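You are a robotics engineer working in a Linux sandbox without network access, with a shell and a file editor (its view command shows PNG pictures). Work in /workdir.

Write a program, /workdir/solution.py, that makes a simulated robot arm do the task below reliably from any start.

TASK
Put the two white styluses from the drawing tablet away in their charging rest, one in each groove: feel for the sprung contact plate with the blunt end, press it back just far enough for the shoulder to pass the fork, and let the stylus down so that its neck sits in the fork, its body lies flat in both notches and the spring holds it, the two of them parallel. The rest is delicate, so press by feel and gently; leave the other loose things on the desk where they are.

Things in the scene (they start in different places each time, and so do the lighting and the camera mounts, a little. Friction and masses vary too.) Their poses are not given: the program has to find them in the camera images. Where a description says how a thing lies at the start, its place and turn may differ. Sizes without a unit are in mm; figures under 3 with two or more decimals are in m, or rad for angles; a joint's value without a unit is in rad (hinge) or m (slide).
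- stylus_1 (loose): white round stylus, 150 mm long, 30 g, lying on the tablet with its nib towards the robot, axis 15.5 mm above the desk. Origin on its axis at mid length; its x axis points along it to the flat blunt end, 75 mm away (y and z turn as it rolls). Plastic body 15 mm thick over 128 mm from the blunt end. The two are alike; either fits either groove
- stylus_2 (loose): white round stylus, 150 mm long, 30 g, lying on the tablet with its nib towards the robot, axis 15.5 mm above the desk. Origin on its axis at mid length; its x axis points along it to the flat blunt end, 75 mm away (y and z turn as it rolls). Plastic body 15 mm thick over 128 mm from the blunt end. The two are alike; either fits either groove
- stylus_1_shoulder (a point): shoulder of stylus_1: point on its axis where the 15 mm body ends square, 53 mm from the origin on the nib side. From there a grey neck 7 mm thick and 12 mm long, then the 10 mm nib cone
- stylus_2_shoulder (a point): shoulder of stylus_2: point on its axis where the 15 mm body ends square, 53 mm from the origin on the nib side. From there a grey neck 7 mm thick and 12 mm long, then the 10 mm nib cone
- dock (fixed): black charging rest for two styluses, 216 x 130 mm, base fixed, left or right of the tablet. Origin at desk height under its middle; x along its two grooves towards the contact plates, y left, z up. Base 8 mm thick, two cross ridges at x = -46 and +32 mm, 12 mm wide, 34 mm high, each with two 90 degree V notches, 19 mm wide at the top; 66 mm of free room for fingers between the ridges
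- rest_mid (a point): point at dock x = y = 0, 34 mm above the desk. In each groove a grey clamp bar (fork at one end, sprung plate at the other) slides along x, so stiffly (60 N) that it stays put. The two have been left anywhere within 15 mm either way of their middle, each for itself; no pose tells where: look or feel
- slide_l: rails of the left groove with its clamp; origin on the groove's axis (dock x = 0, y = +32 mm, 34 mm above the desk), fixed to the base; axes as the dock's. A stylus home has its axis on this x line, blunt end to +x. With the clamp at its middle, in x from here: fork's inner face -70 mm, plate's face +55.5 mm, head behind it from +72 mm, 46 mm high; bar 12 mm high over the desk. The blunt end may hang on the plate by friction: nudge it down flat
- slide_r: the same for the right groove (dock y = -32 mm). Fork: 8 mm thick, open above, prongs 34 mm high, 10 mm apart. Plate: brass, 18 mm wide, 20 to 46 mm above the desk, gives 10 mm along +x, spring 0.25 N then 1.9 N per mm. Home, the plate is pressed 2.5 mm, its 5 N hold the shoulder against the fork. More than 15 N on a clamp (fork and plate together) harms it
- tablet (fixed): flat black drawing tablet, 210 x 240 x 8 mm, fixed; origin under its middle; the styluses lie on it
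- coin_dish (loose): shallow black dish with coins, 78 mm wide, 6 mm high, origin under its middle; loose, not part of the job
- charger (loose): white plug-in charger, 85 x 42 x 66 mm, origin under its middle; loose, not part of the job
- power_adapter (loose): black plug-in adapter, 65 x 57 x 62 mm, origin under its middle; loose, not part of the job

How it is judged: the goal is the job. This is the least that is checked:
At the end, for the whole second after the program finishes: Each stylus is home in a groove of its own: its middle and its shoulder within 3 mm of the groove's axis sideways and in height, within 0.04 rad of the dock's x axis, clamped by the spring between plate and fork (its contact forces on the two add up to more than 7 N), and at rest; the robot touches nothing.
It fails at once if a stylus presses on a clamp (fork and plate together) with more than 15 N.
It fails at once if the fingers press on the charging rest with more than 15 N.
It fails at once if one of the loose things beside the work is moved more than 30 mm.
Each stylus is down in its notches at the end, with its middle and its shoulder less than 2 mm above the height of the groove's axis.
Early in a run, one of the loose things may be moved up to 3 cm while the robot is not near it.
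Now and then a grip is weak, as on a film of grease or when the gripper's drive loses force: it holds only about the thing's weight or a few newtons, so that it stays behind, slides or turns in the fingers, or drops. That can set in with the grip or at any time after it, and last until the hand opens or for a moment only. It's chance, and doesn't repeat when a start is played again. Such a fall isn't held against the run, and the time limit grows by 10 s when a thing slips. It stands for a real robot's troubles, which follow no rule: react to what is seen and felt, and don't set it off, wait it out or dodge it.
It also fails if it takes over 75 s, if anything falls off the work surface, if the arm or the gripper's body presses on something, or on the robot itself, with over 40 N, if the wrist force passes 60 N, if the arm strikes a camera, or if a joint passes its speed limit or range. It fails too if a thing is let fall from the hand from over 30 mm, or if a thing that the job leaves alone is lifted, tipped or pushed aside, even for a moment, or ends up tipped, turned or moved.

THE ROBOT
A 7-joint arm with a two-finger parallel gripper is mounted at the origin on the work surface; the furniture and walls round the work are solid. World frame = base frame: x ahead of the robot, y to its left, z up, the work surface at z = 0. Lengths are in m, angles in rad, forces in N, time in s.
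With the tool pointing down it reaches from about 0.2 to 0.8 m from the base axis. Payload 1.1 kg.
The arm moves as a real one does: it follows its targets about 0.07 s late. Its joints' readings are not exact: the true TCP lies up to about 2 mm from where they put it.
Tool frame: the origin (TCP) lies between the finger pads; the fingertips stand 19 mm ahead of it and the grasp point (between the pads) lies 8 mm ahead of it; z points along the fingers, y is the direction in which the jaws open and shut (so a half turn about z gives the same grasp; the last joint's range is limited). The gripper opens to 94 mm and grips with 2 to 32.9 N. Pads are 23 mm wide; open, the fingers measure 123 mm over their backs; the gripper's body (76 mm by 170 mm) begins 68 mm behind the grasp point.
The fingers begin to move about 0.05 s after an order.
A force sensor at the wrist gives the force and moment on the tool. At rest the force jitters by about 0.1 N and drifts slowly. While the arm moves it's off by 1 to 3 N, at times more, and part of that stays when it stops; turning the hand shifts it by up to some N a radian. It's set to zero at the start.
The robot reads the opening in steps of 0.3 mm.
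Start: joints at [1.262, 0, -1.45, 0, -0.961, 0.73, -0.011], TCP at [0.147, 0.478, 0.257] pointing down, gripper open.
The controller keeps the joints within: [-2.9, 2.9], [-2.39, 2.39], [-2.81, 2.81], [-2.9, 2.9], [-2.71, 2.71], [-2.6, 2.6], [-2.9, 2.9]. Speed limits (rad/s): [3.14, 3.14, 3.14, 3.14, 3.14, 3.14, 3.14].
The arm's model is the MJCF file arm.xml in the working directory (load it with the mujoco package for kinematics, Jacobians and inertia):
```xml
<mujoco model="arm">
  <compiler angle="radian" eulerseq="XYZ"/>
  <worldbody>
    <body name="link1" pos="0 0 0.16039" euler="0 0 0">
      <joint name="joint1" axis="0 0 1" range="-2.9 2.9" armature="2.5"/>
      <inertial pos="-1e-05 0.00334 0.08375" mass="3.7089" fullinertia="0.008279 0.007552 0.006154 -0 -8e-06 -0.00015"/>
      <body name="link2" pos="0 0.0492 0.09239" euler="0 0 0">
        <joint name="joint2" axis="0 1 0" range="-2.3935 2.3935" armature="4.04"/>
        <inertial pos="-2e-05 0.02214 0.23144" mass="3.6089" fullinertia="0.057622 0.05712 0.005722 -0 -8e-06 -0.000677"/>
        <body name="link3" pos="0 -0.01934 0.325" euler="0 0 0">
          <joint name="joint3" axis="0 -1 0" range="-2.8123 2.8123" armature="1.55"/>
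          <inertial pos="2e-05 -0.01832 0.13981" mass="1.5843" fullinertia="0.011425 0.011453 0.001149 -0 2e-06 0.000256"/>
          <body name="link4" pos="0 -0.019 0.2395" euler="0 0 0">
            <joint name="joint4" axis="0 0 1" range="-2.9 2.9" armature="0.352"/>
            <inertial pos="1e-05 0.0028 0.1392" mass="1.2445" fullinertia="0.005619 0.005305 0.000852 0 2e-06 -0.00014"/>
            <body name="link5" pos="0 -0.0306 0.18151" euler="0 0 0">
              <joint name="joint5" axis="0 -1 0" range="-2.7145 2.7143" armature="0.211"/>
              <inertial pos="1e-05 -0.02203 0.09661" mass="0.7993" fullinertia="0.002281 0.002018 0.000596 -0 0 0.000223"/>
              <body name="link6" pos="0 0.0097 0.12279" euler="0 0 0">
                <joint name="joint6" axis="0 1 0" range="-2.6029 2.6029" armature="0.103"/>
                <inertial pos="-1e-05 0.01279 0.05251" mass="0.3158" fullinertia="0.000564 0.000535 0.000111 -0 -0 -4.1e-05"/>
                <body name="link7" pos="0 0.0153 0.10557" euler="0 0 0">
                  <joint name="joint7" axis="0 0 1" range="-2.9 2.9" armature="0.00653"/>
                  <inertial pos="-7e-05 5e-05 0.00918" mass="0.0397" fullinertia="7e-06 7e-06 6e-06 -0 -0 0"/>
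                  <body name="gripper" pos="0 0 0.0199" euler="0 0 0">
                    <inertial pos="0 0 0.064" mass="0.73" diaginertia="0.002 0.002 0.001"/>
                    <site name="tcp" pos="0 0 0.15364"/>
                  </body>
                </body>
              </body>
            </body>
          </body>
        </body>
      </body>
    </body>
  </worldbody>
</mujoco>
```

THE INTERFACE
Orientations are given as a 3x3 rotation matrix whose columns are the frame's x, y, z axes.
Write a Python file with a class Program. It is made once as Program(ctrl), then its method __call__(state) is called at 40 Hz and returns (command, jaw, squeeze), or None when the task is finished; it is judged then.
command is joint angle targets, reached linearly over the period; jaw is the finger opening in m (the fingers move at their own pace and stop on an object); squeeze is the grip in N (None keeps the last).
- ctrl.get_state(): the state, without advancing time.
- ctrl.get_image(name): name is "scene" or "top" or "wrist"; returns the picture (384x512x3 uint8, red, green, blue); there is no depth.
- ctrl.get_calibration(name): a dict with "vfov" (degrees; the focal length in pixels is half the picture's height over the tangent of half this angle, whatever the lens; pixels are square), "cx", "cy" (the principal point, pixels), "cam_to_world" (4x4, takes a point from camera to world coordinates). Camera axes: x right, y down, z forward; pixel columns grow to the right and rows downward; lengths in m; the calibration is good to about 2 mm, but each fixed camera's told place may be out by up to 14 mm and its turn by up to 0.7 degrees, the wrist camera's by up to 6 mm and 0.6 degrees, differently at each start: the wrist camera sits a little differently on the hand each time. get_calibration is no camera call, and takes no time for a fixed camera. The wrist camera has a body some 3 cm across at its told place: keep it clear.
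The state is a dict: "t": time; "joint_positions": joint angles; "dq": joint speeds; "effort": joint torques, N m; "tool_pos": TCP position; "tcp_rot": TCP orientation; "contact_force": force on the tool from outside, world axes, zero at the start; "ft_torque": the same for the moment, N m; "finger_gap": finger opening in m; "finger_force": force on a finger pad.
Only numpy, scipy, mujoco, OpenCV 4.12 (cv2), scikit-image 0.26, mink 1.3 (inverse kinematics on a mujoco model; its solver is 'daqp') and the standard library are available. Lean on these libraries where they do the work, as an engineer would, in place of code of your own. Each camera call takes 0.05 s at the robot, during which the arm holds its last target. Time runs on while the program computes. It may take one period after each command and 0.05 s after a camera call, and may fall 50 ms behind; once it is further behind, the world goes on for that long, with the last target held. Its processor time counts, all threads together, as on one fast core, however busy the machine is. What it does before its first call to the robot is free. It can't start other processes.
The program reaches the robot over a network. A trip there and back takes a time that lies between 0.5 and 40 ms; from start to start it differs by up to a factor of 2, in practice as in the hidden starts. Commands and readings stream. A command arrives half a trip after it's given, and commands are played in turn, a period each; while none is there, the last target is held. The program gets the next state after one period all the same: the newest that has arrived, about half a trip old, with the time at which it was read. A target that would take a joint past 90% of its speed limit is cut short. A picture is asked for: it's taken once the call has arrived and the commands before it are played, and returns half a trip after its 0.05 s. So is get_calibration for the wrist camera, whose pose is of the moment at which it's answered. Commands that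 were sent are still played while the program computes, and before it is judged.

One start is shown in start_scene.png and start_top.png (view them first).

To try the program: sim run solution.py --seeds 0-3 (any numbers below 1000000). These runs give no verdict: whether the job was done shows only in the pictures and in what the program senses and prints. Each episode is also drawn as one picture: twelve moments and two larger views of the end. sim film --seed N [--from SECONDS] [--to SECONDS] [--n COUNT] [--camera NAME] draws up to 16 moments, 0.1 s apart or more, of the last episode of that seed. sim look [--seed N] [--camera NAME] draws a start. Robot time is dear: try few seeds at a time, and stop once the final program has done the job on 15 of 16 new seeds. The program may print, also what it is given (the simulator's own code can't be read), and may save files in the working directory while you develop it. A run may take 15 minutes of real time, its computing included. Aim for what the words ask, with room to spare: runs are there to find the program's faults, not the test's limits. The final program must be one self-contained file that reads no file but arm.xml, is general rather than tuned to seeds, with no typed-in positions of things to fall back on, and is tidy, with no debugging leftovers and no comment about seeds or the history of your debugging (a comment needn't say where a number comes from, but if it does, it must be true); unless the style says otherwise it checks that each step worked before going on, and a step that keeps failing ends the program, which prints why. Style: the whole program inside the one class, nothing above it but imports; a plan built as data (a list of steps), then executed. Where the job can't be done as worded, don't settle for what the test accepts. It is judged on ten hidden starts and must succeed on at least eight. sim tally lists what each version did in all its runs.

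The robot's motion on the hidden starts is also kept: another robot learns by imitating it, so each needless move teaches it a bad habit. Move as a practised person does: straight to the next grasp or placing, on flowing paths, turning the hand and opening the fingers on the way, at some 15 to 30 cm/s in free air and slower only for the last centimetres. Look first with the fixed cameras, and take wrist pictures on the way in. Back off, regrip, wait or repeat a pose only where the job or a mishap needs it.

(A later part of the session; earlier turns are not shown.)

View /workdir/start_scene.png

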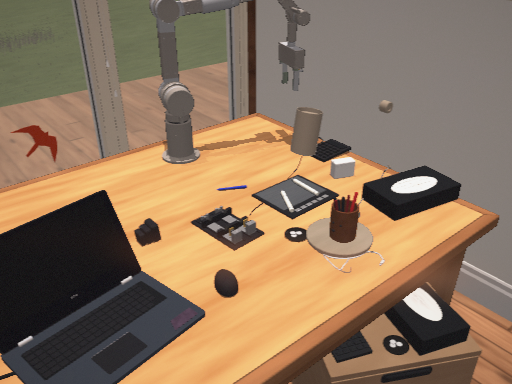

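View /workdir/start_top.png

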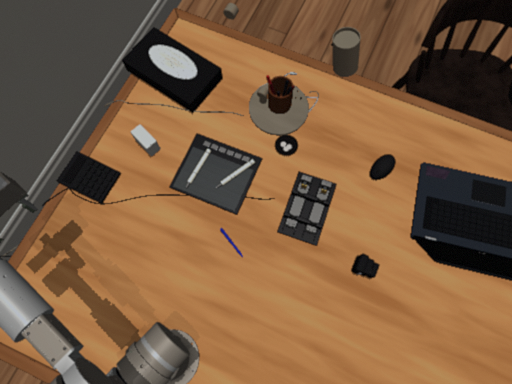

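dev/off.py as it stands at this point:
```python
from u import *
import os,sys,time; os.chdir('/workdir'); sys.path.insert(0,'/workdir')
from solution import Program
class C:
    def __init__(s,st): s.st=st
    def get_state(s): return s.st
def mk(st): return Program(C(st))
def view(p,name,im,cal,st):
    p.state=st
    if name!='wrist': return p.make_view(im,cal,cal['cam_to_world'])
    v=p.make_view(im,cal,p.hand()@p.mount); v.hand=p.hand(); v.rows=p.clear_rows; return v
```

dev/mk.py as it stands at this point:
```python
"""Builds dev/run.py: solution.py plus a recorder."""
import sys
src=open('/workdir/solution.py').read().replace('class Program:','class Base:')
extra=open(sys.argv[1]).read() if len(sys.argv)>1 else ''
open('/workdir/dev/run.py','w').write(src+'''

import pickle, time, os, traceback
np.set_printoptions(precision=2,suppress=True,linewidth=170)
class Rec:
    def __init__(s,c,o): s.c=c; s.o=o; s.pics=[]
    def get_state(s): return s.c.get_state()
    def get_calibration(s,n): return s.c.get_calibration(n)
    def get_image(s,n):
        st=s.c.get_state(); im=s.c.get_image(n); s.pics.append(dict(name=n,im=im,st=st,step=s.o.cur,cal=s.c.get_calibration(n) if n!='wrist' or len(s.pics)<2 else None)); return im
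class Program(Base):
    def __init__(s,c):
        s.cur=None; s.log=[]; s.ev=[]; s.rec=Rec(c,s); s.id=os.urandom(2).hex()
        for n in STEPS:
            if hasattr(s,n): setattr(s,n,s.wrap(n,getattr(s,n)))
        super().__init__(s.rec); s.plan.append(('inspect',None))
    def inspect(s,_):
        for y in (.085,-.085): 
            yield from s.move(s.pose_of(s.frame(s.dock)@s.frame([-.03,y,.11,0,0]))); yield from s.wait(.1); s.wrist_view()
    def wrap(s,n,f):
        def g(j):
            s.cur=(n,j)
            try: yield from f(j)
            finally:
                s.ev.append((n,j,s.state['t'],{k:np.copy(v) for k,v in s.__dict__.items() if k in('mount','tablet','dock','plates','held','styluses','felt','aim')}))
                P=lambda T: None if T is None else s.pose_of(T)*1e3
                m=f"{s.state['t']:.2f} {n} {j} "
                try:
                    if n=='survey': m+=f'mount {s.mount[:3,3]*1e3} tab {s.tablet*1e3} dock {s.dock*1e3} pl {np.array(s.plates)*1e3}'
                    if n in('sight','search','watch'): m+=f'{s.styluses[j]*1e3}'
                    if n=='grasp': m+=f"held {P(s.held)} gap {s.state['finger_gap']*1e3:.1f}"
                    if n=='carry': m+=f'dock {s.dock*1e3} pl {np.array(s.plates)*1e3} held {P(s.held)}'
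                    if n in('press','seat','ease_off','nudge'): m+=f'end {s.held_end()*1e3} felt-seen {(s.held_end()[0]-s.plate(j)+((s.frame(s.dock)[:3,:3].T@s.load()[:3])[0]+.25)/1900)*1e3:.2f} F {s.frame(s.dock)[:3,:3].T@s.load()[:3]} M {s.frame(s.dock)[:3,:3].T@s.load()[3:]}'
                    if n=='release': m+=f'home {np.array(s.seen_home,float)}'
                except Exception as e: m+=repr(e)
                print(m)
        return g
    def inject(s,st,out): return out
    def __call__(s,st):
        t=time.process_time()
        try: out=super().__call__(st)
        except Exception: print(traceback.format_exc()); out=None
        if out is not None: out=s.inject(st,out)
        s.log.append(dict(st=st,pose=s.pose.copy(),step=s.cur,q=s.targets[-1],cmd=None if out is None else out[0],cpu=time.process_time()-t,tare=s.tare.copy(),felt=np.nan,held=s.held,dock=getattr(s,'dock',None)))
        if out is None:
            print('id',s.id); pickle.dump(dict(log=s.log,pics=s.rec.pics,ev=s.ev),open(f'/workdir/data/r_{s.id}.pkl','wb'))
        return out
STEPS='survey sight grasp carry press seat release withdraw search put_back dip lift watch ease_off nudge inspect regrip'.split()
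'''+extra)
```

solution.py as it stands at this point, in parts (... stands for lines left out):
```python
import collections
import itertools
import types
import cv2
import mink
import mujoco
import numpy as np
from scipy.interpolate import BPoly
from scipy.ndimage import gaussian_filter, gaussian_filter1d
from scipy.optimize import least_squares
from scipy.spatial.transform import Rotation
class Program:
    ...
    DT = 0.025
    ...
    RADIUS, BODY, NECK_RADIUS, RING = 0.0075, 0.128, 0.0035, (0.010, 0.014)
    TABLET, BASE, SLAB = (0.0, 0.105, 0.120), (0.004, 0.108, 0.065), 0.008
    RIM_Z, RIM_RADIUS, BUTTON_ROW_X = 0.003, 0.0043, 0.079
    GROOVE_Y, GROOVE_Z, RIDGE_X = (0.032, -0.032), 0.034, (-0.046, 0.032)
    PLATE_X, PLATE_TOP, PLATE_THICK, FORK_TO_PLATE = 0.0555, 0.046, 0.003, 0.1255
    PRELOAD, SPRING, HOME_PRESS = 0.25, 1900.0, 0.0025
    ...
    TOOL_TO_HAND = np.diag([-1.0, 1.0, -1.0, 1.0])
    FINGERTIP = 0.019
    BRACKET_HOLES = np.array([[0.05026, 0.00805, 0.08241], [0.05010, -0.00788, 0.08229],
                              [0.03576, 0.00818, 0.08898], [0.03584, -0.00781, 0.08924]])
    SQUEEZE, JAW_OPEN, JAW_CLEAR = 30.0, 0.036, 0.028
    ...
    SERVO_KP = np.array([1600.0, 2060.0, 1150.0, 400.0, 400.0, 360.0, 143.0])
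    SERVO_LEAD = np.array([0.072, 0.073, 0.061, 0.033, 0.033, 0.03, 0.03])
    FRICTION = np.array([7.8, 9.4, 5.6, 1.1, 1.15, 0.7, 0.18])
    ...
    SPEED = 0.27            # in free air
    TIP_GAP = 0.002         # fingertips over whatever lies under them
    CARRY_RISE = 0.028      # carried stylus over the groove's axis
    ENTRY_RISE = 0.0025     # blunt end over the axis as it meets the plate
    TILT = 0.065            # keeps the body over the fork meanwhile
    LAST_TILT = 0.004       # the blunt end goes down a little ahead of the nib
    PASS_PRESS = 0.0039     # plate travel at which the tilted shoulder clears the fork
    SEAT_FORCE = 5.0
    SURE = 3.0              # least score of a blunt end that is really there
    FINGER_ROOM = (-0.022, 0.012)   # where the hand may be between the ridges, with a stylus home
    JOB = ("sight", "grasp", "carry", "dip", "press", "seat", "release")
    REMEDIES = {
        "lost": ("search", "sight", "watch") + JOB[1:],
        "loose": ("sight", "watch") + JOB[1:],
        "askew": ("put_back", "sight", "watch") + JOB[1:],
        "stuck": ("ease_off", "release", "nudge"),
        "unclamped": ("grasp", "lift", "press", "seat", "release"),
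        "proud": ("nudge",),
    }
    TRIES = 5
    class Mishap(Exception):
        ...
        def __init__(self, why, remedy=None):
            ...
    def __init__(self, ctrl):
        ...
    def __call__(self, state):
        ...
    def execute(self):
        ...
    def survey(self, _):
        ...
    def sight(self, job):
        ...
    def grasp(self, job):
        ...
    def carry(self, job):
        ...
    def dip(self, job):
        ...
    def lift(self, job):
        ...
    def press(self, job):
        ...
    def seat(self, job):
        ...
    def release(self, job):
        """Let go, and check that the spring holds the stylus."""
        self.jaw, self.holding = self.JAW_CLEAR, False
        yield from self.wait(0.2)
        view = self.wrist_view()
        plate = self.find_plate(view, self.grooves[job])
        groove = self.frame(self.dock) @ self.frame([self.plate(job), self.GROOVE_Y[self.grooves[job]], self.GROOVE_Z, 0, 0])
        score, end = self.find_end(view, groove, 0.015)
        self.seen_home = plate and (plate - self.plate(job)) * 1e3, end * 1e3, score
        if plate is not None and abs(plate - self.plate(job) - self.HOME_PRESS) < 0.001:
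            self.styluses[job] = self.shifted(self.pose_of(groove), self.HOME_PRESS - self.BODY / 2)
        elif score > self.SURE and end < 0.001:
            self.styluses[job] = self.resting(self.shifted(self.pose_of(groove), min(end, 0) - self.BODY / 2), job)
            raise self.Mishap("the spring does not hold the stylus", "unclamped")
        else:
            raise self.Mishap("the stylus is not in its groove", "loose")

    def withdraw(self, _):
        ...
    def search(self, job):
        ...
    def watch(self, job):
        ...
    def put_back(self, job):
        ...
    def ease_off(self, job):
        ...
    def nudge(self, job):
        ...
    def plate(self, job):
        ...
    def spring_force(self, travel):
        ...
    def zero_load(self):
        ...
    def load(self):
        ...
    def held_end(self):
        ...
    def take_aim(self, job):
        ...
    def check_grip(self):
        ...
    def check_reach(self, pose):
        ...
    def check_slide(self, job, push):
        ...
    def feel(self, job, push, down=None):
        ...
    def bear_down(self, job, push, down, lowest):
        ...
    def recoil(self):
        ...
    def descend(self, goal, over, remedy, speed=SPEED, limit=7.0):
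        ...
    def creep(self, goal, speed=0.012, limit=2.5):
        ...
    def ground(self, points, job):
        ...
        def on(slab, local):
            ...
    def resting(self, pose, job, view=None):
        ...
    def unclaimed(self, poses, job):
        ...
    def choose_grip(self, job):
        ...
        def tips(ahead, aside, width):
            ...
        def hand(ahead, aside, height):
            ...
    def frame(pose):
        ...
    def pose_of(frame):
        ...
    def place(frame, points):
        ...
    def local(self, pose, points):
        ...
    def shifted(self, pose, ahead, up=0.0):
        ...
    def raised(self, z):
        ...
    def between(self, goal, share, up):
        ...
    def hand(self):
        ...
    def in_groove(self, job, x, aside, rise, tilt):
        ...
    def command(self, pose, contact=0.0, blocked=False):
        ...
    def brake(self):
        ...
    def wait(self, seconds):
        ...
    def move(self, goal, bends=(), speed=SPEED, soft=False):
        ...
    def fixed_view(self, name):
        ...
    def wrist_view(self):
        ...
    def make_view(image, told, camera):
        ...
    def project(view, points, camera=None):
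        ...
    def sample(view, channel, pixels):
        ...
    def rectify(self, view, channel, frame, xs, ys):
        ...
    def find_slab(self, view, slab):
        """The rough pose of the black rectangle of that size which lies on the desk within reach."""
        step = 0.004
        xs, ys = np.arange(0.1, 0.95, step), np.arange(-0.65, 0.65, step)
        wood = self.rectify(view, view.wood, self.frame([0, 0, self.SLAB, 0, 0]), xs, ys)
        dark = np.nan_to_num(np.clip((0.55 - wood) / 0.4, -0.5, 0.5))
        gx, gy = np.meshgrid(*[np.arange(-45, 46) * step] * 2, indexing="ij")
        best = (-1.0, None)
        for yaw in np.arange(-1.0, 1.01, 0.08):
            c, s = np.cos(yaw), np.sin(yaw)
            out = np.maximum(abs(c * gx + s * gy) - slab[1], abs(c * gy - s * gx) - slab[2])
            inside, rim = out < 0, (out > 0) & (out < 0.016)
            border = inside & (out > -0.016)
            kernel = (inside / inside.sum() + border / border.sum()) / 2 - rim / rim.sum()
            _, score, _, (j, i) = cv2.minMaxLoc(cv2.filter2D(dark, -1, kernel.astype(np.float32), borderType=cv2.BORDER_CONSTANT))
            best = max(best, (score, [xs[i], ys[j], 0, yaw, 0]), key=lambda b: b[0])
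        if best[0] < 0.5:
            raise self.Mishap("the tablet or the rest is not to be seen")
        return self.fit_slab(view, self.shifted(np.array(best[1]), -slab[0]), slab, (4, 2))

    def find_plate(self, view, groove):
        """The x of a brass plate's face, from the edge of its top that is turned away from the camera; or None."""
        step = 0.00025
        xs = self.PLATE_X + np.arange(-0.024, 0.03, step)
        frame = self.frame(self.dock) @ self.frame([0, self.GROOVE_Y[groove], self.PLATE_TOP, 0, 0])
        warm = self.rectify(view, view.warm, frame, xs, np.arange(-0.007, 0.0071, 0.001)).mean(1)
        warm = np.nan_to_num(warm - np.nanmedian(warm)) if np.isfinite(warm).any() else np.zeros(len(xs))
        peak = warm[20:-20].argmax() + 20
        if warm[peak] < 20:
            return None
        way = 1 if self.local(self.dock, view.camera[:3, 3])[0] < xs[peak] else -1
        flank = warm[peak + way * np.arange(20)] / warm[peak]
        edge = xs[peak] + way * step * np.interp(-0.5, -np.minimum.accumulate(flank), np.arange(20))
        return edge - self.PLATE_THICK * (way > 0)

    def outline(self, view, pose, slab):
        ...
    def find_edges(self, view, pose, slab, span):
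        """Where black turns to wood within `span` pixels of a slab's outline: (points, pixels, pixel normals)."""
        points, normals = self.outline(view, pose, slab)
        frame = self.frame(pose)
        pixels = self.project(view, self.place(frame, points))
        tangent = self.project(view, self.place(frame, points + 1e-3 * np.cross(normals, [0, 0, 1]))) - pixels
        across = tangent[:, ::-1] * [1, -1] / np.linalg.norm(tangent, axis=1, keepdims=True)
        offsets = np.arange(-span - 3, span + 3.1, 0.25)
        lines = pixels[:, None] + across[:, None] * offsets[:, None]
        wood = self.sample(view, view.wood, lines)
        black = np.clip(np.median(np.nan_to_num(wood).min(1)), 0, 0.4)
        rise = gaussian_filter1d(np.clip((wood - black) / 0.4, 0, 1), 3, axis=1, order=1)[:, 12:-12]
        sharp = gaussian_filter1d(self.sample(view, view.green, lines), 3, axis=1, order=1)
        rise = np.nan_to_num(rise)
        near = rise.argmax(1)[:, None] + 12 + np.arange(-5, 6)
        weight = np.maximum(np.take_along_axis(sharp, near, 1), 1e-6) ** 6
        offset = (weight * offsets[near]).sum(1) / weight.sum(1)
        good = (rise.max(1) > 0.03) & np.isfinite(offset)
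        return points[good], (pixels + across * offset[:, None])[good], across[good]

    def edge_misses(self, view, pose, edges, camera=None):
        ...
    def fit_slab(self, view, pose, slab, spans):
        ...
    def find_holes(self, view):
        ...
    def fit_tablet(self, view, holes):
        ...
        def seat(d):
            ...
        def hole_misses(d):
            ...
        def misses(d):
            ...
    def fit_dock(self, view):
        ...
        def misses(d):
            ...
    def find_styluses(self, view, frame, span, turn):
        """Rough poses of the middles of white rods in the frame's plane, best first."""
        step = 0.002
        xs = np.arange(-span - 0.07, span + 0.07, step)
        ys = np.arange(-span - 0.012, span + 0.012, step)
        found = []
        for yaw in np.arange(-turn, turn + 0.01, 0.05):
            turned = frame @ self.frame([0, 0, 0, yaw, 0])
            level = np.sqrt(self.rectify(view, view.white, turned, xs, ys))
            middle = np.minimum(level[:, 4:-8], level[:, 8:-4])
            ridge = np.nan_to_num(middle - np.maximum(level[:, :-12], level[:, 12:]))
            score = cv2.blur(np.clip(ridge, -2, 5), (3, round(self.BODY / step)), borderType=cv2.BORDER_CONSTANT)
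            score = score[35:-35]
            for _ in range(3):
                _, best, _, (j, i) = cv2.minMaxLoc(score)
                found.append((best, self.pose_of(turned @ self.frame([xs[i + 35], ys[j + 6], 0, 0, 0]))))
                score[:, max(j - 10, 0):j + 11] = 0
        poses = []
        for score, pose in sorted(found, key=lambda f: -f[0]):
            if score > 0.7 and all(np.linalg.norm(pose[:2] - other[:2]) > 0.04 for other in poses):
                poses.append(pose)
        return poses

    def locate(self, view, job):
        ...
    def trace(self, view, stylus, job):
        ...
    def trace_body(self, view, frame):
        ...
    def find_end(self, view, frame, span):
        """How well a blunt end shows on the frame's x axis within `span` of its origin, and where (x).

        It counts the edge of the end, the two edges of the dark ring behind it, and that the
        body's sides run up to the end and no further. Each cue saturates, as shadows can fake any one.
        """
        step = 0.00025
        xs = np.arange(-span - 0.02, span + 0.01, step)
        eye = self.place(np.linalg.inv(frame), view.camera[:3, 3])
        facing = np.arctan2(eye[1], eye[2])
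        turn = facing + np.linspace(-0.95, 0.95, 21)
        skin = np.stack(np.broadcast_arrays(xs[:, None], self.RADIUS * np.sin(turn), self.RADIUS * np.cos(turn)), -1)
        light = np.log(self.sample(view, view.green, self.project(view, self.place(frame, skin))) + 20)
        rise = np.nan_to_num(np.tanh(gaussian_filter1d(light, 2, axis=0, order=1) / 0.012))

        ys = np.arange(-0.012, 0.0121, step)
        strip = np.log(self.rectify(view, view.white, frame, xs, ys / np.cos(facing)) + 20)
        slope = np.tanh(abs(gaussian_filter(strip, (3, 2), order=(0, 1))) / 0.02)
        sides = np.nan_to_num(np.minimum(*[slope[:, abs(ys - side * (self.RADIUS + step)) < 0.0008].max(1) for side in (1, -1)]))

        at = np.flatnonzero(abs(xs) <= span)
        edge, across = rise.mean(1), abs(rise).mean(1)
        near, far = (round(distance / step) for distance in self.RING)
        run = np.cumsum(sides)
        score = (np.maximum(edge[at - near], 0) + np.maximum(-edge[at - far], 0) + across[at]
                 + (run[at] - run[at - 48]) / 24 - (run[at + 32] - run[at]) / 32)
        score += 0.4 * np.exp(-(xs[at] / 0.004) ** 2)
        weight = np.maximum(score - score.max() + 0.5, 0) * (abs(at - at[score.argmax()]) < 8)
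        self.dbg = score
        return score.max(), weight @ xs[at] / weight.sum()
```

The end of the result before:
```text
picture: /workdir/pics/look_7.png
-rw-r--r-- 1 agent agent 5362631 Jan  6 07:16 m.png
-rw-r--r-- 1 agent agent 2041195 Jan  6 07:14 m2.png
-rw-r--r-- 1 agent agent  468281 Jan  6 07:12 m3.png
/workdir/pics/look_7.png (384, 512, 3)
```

```bash
cd /workdir; python - <<'E'
s=open('solution.py').read()
s=s.replace("""        black = np.clip(np.median(np.nan_to_num(wood).min(1)), 0, 0.4)
""","""        darkest = wood.min(1)
        black = np.clip(np.median(np.r_[darkest[np.isfinite(darkest)], 0]), 0, 0.4)     # flare tints it
""")
open('solution.py','w').write(s)
E
mkdir -p looks; for i in $(seq 1001 1036); do f=$(sim look --seed $i --camera top | awk '{print $2}'); mv $f looks/top_$i.png; done
cd dev; cat > lk.py <<'E'
from off import *
D=pickle.load(open('data/r_844e.pkl','rb')); q=D['pics'][0]; cal=q['cal']; p=mk(q['st']); I=[]
items=[(f[-8:-4],cv2.imread(f)[...,::-1].copy(),cal) for f in sorted(glob.glob('looks/top_*.png'))]
for r in '32e6 eb86 1299 60bf'.split():
    q=pickle.load(open(f'data/r_{r}.pkl','rb'))['pics'][0]; items.append((r,q['im'],q['cal']))
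for n,im,cal in items:
    v=p.make_view(im,cal,cal['cam_to_world']); a=cv2.resize(im[...,::-1].copy(),None,fx=2,fy=2)
    try:
        p.tablet,p.dock=p.find_slab(v,p.TABLET),p.find_slab(v,p.BASE); pl=[p.find_plate(v,g) for g in range(2)]
        S=p.find_styluses(v,p.frame(p.shifted(p.tablet,0,.0155)),.12,1.)
        print(n,p.tablet[[0,1,3]],p.dock[[0,1,3]],[x and round(x*1e3,1) for x in pl],len(S),np.array([s[3] for s in S]))
        px=lambda P:(p.project(v,P)*2+.5).astype('i4')
        for po,sl in((p.tablet,p.TABLET),(p.dock,p.BASE)):
            cv2.polylines(a,[px(p.place(p.frame(po),np.array([[sl[0]+i*sl[1],j*sl[2],.004] for i,j in((1,1),(1,-1),(-1,-1),(-1,1))])))],True,(0,255,0),1)
        for s in S[:2]: cv2.polylines(a,[px(p.place(p.frame(s),np.array([[-.064,0,0],[.064,0,0]])))],False,(0,0,255),1)
        for g in range(2):
            if pl[g]: cv2.polylines(a,[px(p.place(p.frame(p.dock),np.array([[pl[g],p.GROOVE_Y[g]+d,.046] for d in(-.02,.02)])))],False,(255,255,0),1)
    except Exception as e: print(n,repr(e))
    a=a[250:560,300:740].copy(); cv2.putText(a,n,(3,15),0,.5,(0,0,255),1); I.append(a)
I+=[I[0]*0]*(-len(I)%5)
cv2.imwrite('m.png',np.vstack([np.hstack(I[i:i+5]) for i in range(0,len(I),5)]))
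E
python lk.py
```

View /workdir/m.png

```text
1001 [0.597  0.1445 0.1717] [ 0.5872 -0.1588 -0.213 ] [np.float64(47.8), np.float64(45.9)] 6 [-0.4283  0.3717  0.4717  0.2217 -0.2783 -0.5783]
1002 [ 0.537  -0.1095 -0.0244] [ 0.5226  0.1961 -0.2063] [np.float64(55.6), np.float64(71.8)] 5 [-0.5744 -0.0244 -0.6744 -0.1244 -0.4244]
1003 [0.5287 0.1693 0.1322] [ 0.5867 -0.1155  0.1269] [np.float64(63.1), np.float64(48.3)] 6 [0.2322 0.1322 0.1322 0.0322 0.2822 0.3822]
1004 [0.5385 0.1734 0.043 ] [ 0.551  -0.1575  0.0511] [np.float64(70.0), np.float64(67.2)] 6 [-0.157  0.243 -0.057  0.143  0.043  0.093]
1005 [ 0.5479  0.1812 -0.0245] [ 0.5702 -0.1255 -0.2328] [np.float64(53.4), np.float64(51.4)] 6 [-0.5745 -0.0745  0.0255  0.0755 -0.7245  0.1255]
1006 [ 0.5622  0.1417 -0.0517] [ 0.5878 -0.1867 -0.2401] [np.float64(64.3), np.float64(56.9)] 6 [ 0.0483 -0.4517 -0.3517 -0.0517  0.1983 -0.6017]
1007 [ 0.5605 -0.1213 -0.1173] [0.5901 0.1776 0.1535] [np.float64(63.2), np.float64(54.0)] 6 [ 0.3827 -0.5173  0.2827  0.5327 -0.4173 -0.6673]
1008 [ 0.5422  0.1226 -0.1064] [ 0.5759 -0.1883  0.2474] [np.float64(47.9), np.float64(43.8)] 6 [-0.1064  0.0436 -0.0064 -0.0564  0.1936 -0.2564]
1009 [ 0.5588  0.1766 -0.0634] [ 0.6133 -0.1202  0.0202] [np.float64(46.5), np.float64(70.2)] 6 [-0.5134 -0.0634 -0.6134  0.0866 -0.1634 -0.3634]
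1010 [ 0.5879 -0.1206  0.2095] [0.5347 0.1802 0.0598] [np.float64(61.3), np.float64(49.4)] 4 [ 0.5595 -0.3405  0.6595 -0.2405]
1011 [ 0.5488 -0.1562 -0.1525] [0.543  0.1618 0.3022] [np.float64(57.3), np.float64(42.0)] 7 [-0.3525 -0.4025 -0.2525 -0.4525 -0.5025 -0.2525 -0.1025]
1012 [ 0.6065 -0.1634 -0.1243] [0.5873 0.1429 0.1319] [np.float64(46.1), np.float64(55.7)] 6 [-0.2243 -0.2743 -0.1243 -0.4243 -0.1743 -0.3743]
1013 [ 0.603  -0.179   0.0834] [0.58   0.093  0.2608] [np.float64(52.8), np.float64(65.9)] 6 [-0.2166  0.5334  0.4334 -0.3166 -0.1166  0.3834]
1014 [ 0.556   0.1917 -0.085 ] [ 0.5833 -0.1326 -0.04  ] [np.float64(68.9), np.float64(50.2)] 5 [ 0.415 -0.735  0.315 -0.835 -0.585]
1015 [0.5223 0.1906 0.1496] [ 0.5433 -0.1421  0.1568] [np.float64(57.0), np.float64(68.4)] 6 [-0.2004  0.5496 -0.3004  0.4496  0.6996  0.3496]
1016 [0.5511 0.2298 0.1696] [ 0.5711 -0.0716  0.193 ] [np.float64(44.0), np.float64(70.9)] 4 [ 0.7196 -0.4304  0.6196 -0.3304]
1017 [ 0.5421 -0.1217  0.199 ] [0.5325 0.1634 0.3255] [np.float64(66.8), np.float64(45.6)] 5 [ 0.699 -0.051  0.049  0.599 -0.201]
1018 [ 0.6363 -0.111  -0.0341] [0.5695 0.212  0.19  ] [np.float64(67.6), np.float64(62.7)] 4 [-0.1341 -0.5341 -0.0341 -0.6841]
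1019 [0.5652 0.2057 0.1544] [ 0.5821 -0.1002 -0.1264] [np.float64(68.2), np.float64(62.9)] 6 [-0.3456  0.2044 -0.2456  0.3044 -0.4956  0.0544]
1020 [ 0.5751 -0.1074  0.1235] [0.5778 0.1984 0.0754] [np.float64(54.7), np.float64(68.5)] 4 [ 0.4235 -0.3265  0.5235 -0.2265]
1021 [ 0.5735 -0.0937 -0.1022] [0.56   0.1743 0.1062] [np.float64(65.2), np.float64(66.0)] 6 [-0.2522  0.0978 -0.0022 -0.1522 -0.4022 -0.1022]
1022 [ 0.5426 -0.0787  0.1513] [0.4781 0.235  0.0233] [np.float64(62.7), np.float64(51.5)] 5 [0.2513 0.1013 0.3513 0.1513 0.2013]
1023 [0.557  0.1533 0.2259] [ 0.5971 -0.1359 -0.1251] [np.float64(49.8), np.float64(46.9)] 5 [ 0.5759 -0.3741  0.6759 -0.4741  0.4259]
1024 [ 0.6081 -0.1515  0.2233] [0.5594 0.1712 0.2614] [np.float64(50.6), np.float64(69.0)] 5 [0.4233 0.1733 0.3233 0.0733 0.3233]
1025 [ 0.5267 -0.132  -0.0529] [ 0.5318  0.1858 -0.2481] [np.float64(70.2), np.float64(49.9)] 6 [-0.0029  0.2971  0.1971  0.0971  0.4471 -0.1529]
1026 [ 0.6015 -0.1503 -0.0844] [ 0.5391  0.1627 -0.0861] [np.float64(54.3), np.float64(64.5)] 7 [-0.2844  0.2656 -0.1844  0.3656  0.1656 -0.0844 -0.4344]
1027 [0.5778 0.1522 0.0393] [ 0.5815 -0.132   0.0625] [np.float64(54.2), np.float64(42.9)] 6 [-0.1107  0.1893 -0.2107  0.0893 -0.0107  0.3393]
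1028 [ 0.6089 -0.1106 -0.0683] [0.5808 0.1978 0.0369] [np.float64(49.3), np.float64(55.9)] 5 [-0.4183  0.0317 -0.2683 -0.0683  0.1817]
1029 [ 0.5811  0.182  -0.0876] [ 0.6385 -0.1395  0.1064] [np.float64(53.4), np.float64(64.9)] 6 [ 0.0124 -0.1376  0.1124  0.0124 -0.1376  0.2624]
1030 [0.5098 0.1646 0.1275] [ 0.5859 -0.1086 -0.1774] [np.float64(46.5), np.float64(58.2)] 5 [-0.0225  0.5275  0.6275  0.0775  0.3775]
1031 [ 0.5224 -0.1668 -0.1621] [ 0.5326  0.1581 -0.0788] [np.float64(45.7), np.float64(52.8)] 3 [ 0.4379 -0.2121  0.3379]
1032 [0.6186 0.1872 0.0425] [ 0.5685 -0.094   0.1803] [np.float64(72.6), np.float64(57.7)] 4 [-0.3575 -0.0075 -0.4575  0.0925]
1033 [ 0.5618 -0.1345  0.1892] [ 0.5376  0.1749 -0.1979] [np.float64(45.7), np.float64(51.8)] 5 [0.0392 0.7392 0.1392 0.8392 0.8892]
1034 [ 0.5744 -0.1571 -0.0814] [0.5497 0.1761 0.2149] [np.float64(52.7), np.float64(60.1)] 4 [ 0.4686 -0.4814  0.5686 -0.5814]
1035 [ 0.5453 -0.1073 -0.0219] [ 0.5249  0.1741 -0.1168] [np.float64(70.6), np.float64(63.4)] 5 [-0.5219 -0.1219 -0.4219 -0.2719 -0.0219]
1036 [ 0.585   0.128  -0.1704] [ 0.5988 -0.2051  0.1916] [np.float64(72.6), np.float64(59.1)] 6 [-0.4204 -0.3204 -0.3204 -0.2204 -0.4704 -0.5704]
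32e6 [ 0.5451 -0.1619 -0.1271] [0.5379 0.1605 0.1008] [np.float64(57.1), np.float64(54.8)] 5 [-0.5771 -0.0771 -0.6771  0.0229 -0.2271]
eb86 [0.5972 0.0988 0.1656] [ 0.6161 -0.1998 -0.2434] [np.float64(68.7), np.float64(58.5)] 4 [-0.2844  0.1656  0.2656 -0.1844]
1299 [ 0.555  -0.1467  0.0361] [ 0.5435  0.1542 -0.1996] [np.float64(45.2), np.float64(53.5)] 5 [ 0.4361 -0.0639  0.0361 -0.1639  0.5361]
60bf [ 0.5558  0.1056 -0.1918] [ 0.575  -0.2072  0.2345] [np.float64(56.6), np.float64(66.7)] 6 [ 0.0582 -0.3918  0.1582 -0.2418 -0.0918 -0.4918]
```

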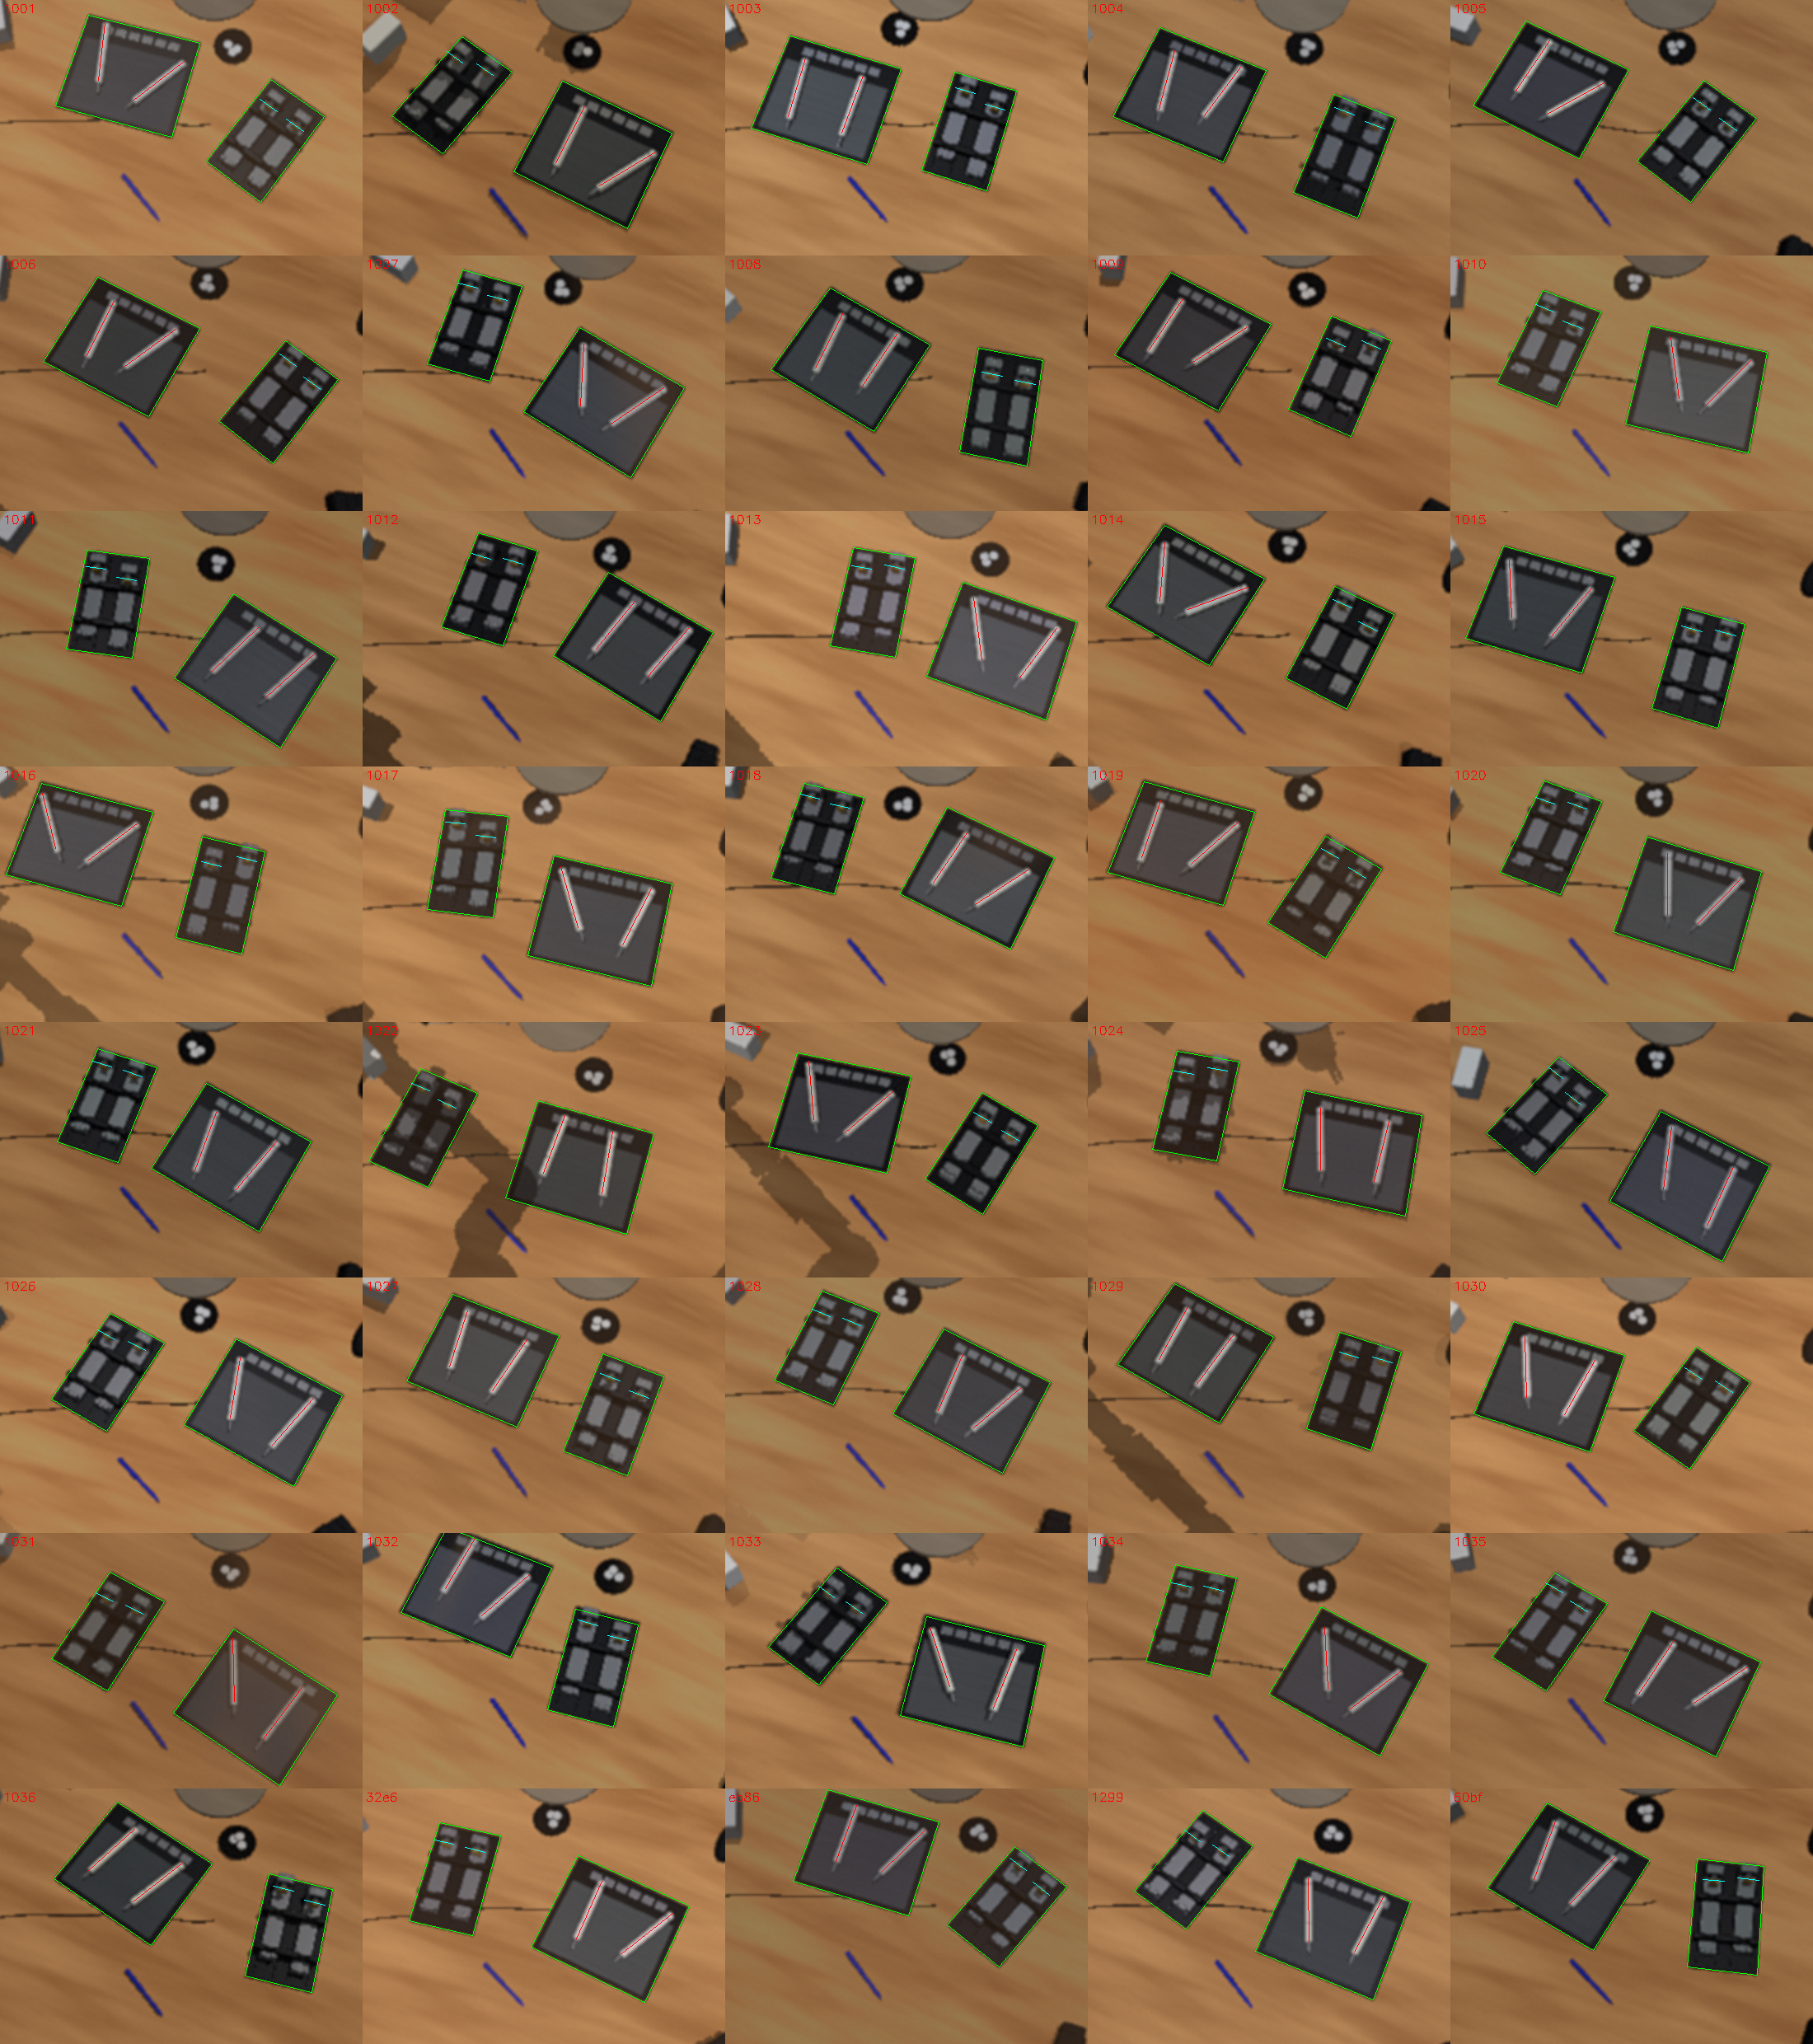

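```bash
cd /workdir; python - <<'E'
s=open('solution.py').read()
s=s.replace("""            if score > 0.7 and all(np.linalg.norm(pose[:2] - other[:2]) > 0.04 for other in poses):
""","""            if score > 0.7 and not any(np.all(abs(self.local(other, pose[:3])[:2]) < [self.BODY, 0.02]) for other in poses):
""")
open('solution.py','w').write(s)
t=s.replace("        if warm[peak] < 20:","        print('  pk',round(warm[peak]),round(np.sort(warm[20:-20][abs(np.arange(20,len(warm)-20)-peak)>25])[-1]),end='')\n        if warm[peak] < 20:").replace("        if best[0] < 0.5:","        print(' sl %.2f'%best[0],end='')\n        if best[0] < 0.5:").replace("                poses.append(pose)","                poses.append(pose); print(' s%.1f'%score,end='')")
open('dev/soldbg.py','w').write(t)
E
cd dev; sed 's/from solution import/from soldbg import/' off.py > off2.py; sed 's/from off import/from off2 import/; s/print(n,p.tablet.*/print(" ",n)/' lk.py > lk2.py; python lk2.py
```

```text
 sl 0.87 sl 0.90  pk 41 19  pk 38 19 s3.2 s3.0  1001
 sl 0.87 sl 0.87  pk 52 11  pk 55 16 s3.4 s3.2  1002
 sl 0.93 sl 0.93  pk 60 31  pk 64 31 s3.8 s3.7  1003
 sl 0.91 sl 0.90  pk 60 37  pk 57 36 s4.0 s3.8  1004
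 sl 0.91 sl 0.91  pk 56 24  pk 52 25 s4.0 s3.9  1005
 sl 0.92 sl 0.88  pk 50 24  pk 53 26 s3.6 s3.2  1006
 sl 0.93 sl 0.88  pk 59 35  pk 57 34 s3.5 s2.6  1007
 sl 0.89 sl 0.89  pk 66 37  pk 67 39 s3.6 s3.6  1008
 sl 0.88 sl 0.89  pk 54 30  pk 49 29 s3.4 s3.3  1009
 sl 0.93 sl 0.90  pk 40 16  pk 39 14 s2.5 s2.3  1010
 sl 0.90 sl 0.92  pk 45 29  pk 49 3 s3.4 s3.2  1011
 sl 0.91 sl 0.92  pk 60 31  pk 67 34 s3.7 s3.5  1012
 sl 0.88 sl 0.91  pk 56 34  pk 45 29 s2.9 s2.9  1013
 sl 0.83 sl 0.91  pk 52 28  pk 49 25 s3.5 s3.4  1014
 sl 0.90 sl 0.88  pk 70 34  pk 57 35 s3.7 s3.7  1015
 sl 0.84 sl 0.90  pk 44 25  pk 50 33 s2.7 s2.7  1016
 sl 0.92 sl 0.87  pk 54 27  pk 37 19 s3.5 s3.4  1017
 sl 0.93 sl 0.88  pk 66 34  pk 59 34 s3.1 s2.8  1018
 sl 0.83 sl 0.91  pk 39 19  pk 42 20 s3.0 s2.9  1019
 sl 0.91 sl 0.86  pk 45 19  pk 45 19 s2.9 s2.5  1020
 sl 0.91 sl 0.91  pk 55 24  pk 52 24 s3.6 s3.4  1021
 sl 0.84 sl 0.81  pk 54 18  pk 69 18 s3.7 s3.3  1022
 sl 0.89 sl 0.93  pk 68 44  pk 69 43 s3.6 s3.5  1023
 sl 0.87 sl 0.85  pk 39 24  pk 35 24 s3.0 s2.9  1024
 sl 0.88 sl 0.86  pk 57 11  pk 49 6 s3.1 s2.8  1025
 sl 0.87 sl 0.88  pk 61 18  pk 61 18 s3.8 s3.7  1026
 sl 0.92 sl 0.90  pk 50 24  pk 48 3 s3.1 s3.1  1027
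 sl 0.87 sl 0.90  pk 45 15  pk 43 18 s3.2 s3.0  1028
 sl 0.86 sl 0.90  pk 57 39  pk 56 41 s3.4 s3.4  1029
 sl 0.94 sl 0.92  pk 67 32  pk 60 37 s3.7 s3.3  1030
 sl 0.84 sl 0.88  pk 42 11  pk 41 13 s2.7 s2.0  1031
 sl 0.77 sl 0.84  pk 55 29  pk 53 28 s4.0 s3.0  1032
 sl 0.82 sl 0.83  pk 63 15  pk 63 16 s4.1 s3.9  1033
 sl 0.88 sl 0.91  pk 47 20  pk 49 25 s2.6 s2.6  1034
 sl 0.93 sl 0.90  pk 52 17  pk 46 14 s3.4 s3.2  1035
 sl 0.89 sl 0.88  pk 56 28  pk 52 27 s3.7 s3.5  1036
 sl 0.94 sl 0.91  pk 64 34  pk 62 34 s3.4 s3.3  32e6
 sl 0.89 sl 0.89  pk 40 22  pk 40 21 s2.8 s2.8  eb86
 sl 0.93 sl 0.89  pk 56 10  pk 63 11 s3.9 s3.7  1299
 sl 0.93 sl 0.90  pk 45 26  pk 44 27 s3.9 s3.7  60bf
```

```bash
cd /workdir; python - <<'E'
s=open('solution.py').read()
s=s.replace("        self.dbg = score\n","").replace("        self.seen_home = plate and (plate - self.plate(job)) * 1e3, end * 1e3, score\n","")
open('solution.py','w').write(s)
m=open('dev/mk.py').read()
m=m.replace("""if n=='release': m+=f'home {np.array(s.seen_home,float)}'""","""if n=='release': m+=f'pressed {s.lp and (s.lp-s.plate(j))*1e3} end {s.le}'""")
m=m.replace("""    def inject(s,st,out)""","""    def find_plate(s,*a): s.lp=super().find_plate(*a); return s.lp
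    def find_end(s,*a): r=super().find_end(*a); s.le=np.array(r)*[1,1e3]; return r
    def inject(s,st,out)""")
m=m.replace("s.cur=(n,j)\n","s.cur=(n,j); s.t0=s.state['t']\n")
m=m.replace("""gap {s.state['finger_gap']*1e3:.1f}\"""","""gap {s.state['finger_gap']*1e3:.1f} end {s.le}\"""").replace("held {P(s.held)}'","held {P(s.held)} end {s.le}'")
open('dev/mk.py','w').write(m)
E
cat > dev/inj.sh <<'E'
#!/bin/bash
# inj.sh seed "[(step,job,delay,kind,dur),...]"
cd /workdir
cat > dev/extra.py <<X
F=[list(f)+[None] for f in $2]
def inject(s,st,out):
    q,jaw,sq=out
    for f in F:
        step,job,delay,kind,dur,t=f
        if t is None and s.cur==(step,job) and st['t']-s.t0>=delay: f[5]=t=st['t']; print('   >>> inject',f)
        if t is not None and t>0:
            if st['t']-t>dur or (jaw>0.02 and st['t']-t>0.1): f[5]=-1; continue
            if kind=='weak': sq=2.0
            else: jaw=0.019
    return q,jaw,sq
Program.inject=inject
X
python dev/mk.py dev/extra.py; sim run dev/run.py --seeds $1
E
chmod +x dev/inj.sh; dev/inj.sh 10 "[('carry',0,0,'weak',99),('carry',1,0,'open',0.6)]"
```

```text
seed 10: ran (31.9 s, 0.98 s of it while the program computed)
  peaks (forces smoothed over 0.04 s; joint_speed as a share of its limit): {'wrist_N': 8.55, 'joint_speed': 0.23}
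  printed:
    3.61 survey None mount [ 74.87 -11.27 136.72] tab [ 548.65 -164.67   -0.23 -119.45    0.  ] dock [541.46 157.64  -0.23 100.82   0.  ] pl [57.05 54.84]
    3.61 sight 0 [ 563.58 -114.21   15.27  -81.26    0.  ]
    5.17 grasp 0 held [ 64.2    0.   -13.63   0.     0.  ] gap 14.5 end [ 4.65 -0.42]
       >>> inject ['carry', 0, 0, 'weak', 99, 5.1667]
    6.92 carry 0 dock [538.01 157.9   -0.2  107.77   0.  ] pl [56.36 54.84] held [ 64.2    0.   -13.63   0.     0.  ] end [4.82 0.08]
    7.83 dip 0 
    8.70 press 0 end [62.73 31.98 36.64 -0.42 65.18] felt-seen 4.35 F [-4.11  0.05 -0.09] M [-0.01  0.72 -0.  ]
    'press' failed: the stylus slides in the fingers
    9.15 ease_off 0 end [61.65 32.53 35.59  1.32 35.58] felt-seen 5.46 F [ 0.08 -0.17  0.29] M [-0.05  0.05  0.01]
    9.35 release 0 pressed 0.1919678799503985 end [ 4.49 -0.27]
    'release' failed: the spring does not hold the stylus
    10.28 grasp 0 held [ 64.06   0.   -13.65   0.     0.  ] gap 14.2 end [ 4.54 -0.28]
    10.72 lift 0 
    11.43 press 0 end [59.67 31.93 35.6  -0.04 69.19] felt-seen -0.45 F [-7.4   0.08  1.13] M [ 0.03  1.31 -0.  ]
    13.35 seat 0 end [59.55 32.02 34.56  0.21 -0.15] felt-seen 0.30 F [-5.74 -1.14  5.88] M [-0.19  1.14  0.03]
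    13.55 release 0 pressed 2.48855251080779 end [4.59 1.93]
    15.70 sight 1 [ 553.03 -234.64   15.27 -547.44    0.  ]
    16.83 grasp 1 held [ 63.53   0.   -13.24   0.     0.  ] gap 14.5 end [ 5.02 -0.21]
       >>> inject ['carry', 1, 0, 'open', 0.6, 16.8333]
    17.61 carry 1 dock [538.01 157.9   -0.2  107.77   0.  ] pl [56.36 54.84] held [ 63.53   0.   -13.24   0.     0.  ] end [ 5.02 -0.21]
    'carry' failed: the stylus slipped out of the fingers
    18.68 search 1 [ 553.55 -233.92   15.27 -548.43    0.  ]
    20.15 sight 1 [ 553.21 -234.3    15.27 -550.04    0.  ]
    20.49 watch 1 [ 553.23 -234.32   15.27 -549.93    0.  ]
    21.59 grasp 1 held [ 63.83   0.   -13.46   0.     0.  ] gap 14.5 end [4.96 0.1 ]
    23.57 carry 1 dock [537.89 157.83   0.19 108.96   0.  ] pl [56.36 54.63] held [ 63.83   0.   -13.46   0.     0.  ] end [ 5.23 -0.07]
    24.50 dip 1 
    25.40 press 1 end [ 58.01 -32.05  35.44   0.38  70.17] felt-seen -0.25 F [-7.16 -0.78  0.32] M [-0.14  1.28 -0.03]
    27.35 seat 1 end [ 57.92 -31.88  34.27   0.32  -1.09] felt-seen 0.50 F [-5.54 -1.21  5.83] M [-0.22  1.06  0.04]
    27.55 release 1 pressed 2.4488751566080005 end [4.55 1.97]
    28.32 withdraw None 
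    30.55 inspect None 
    id 14a9
seed 10 drawn, picture: /workdir/pics/film_23_10.png
1 run
```

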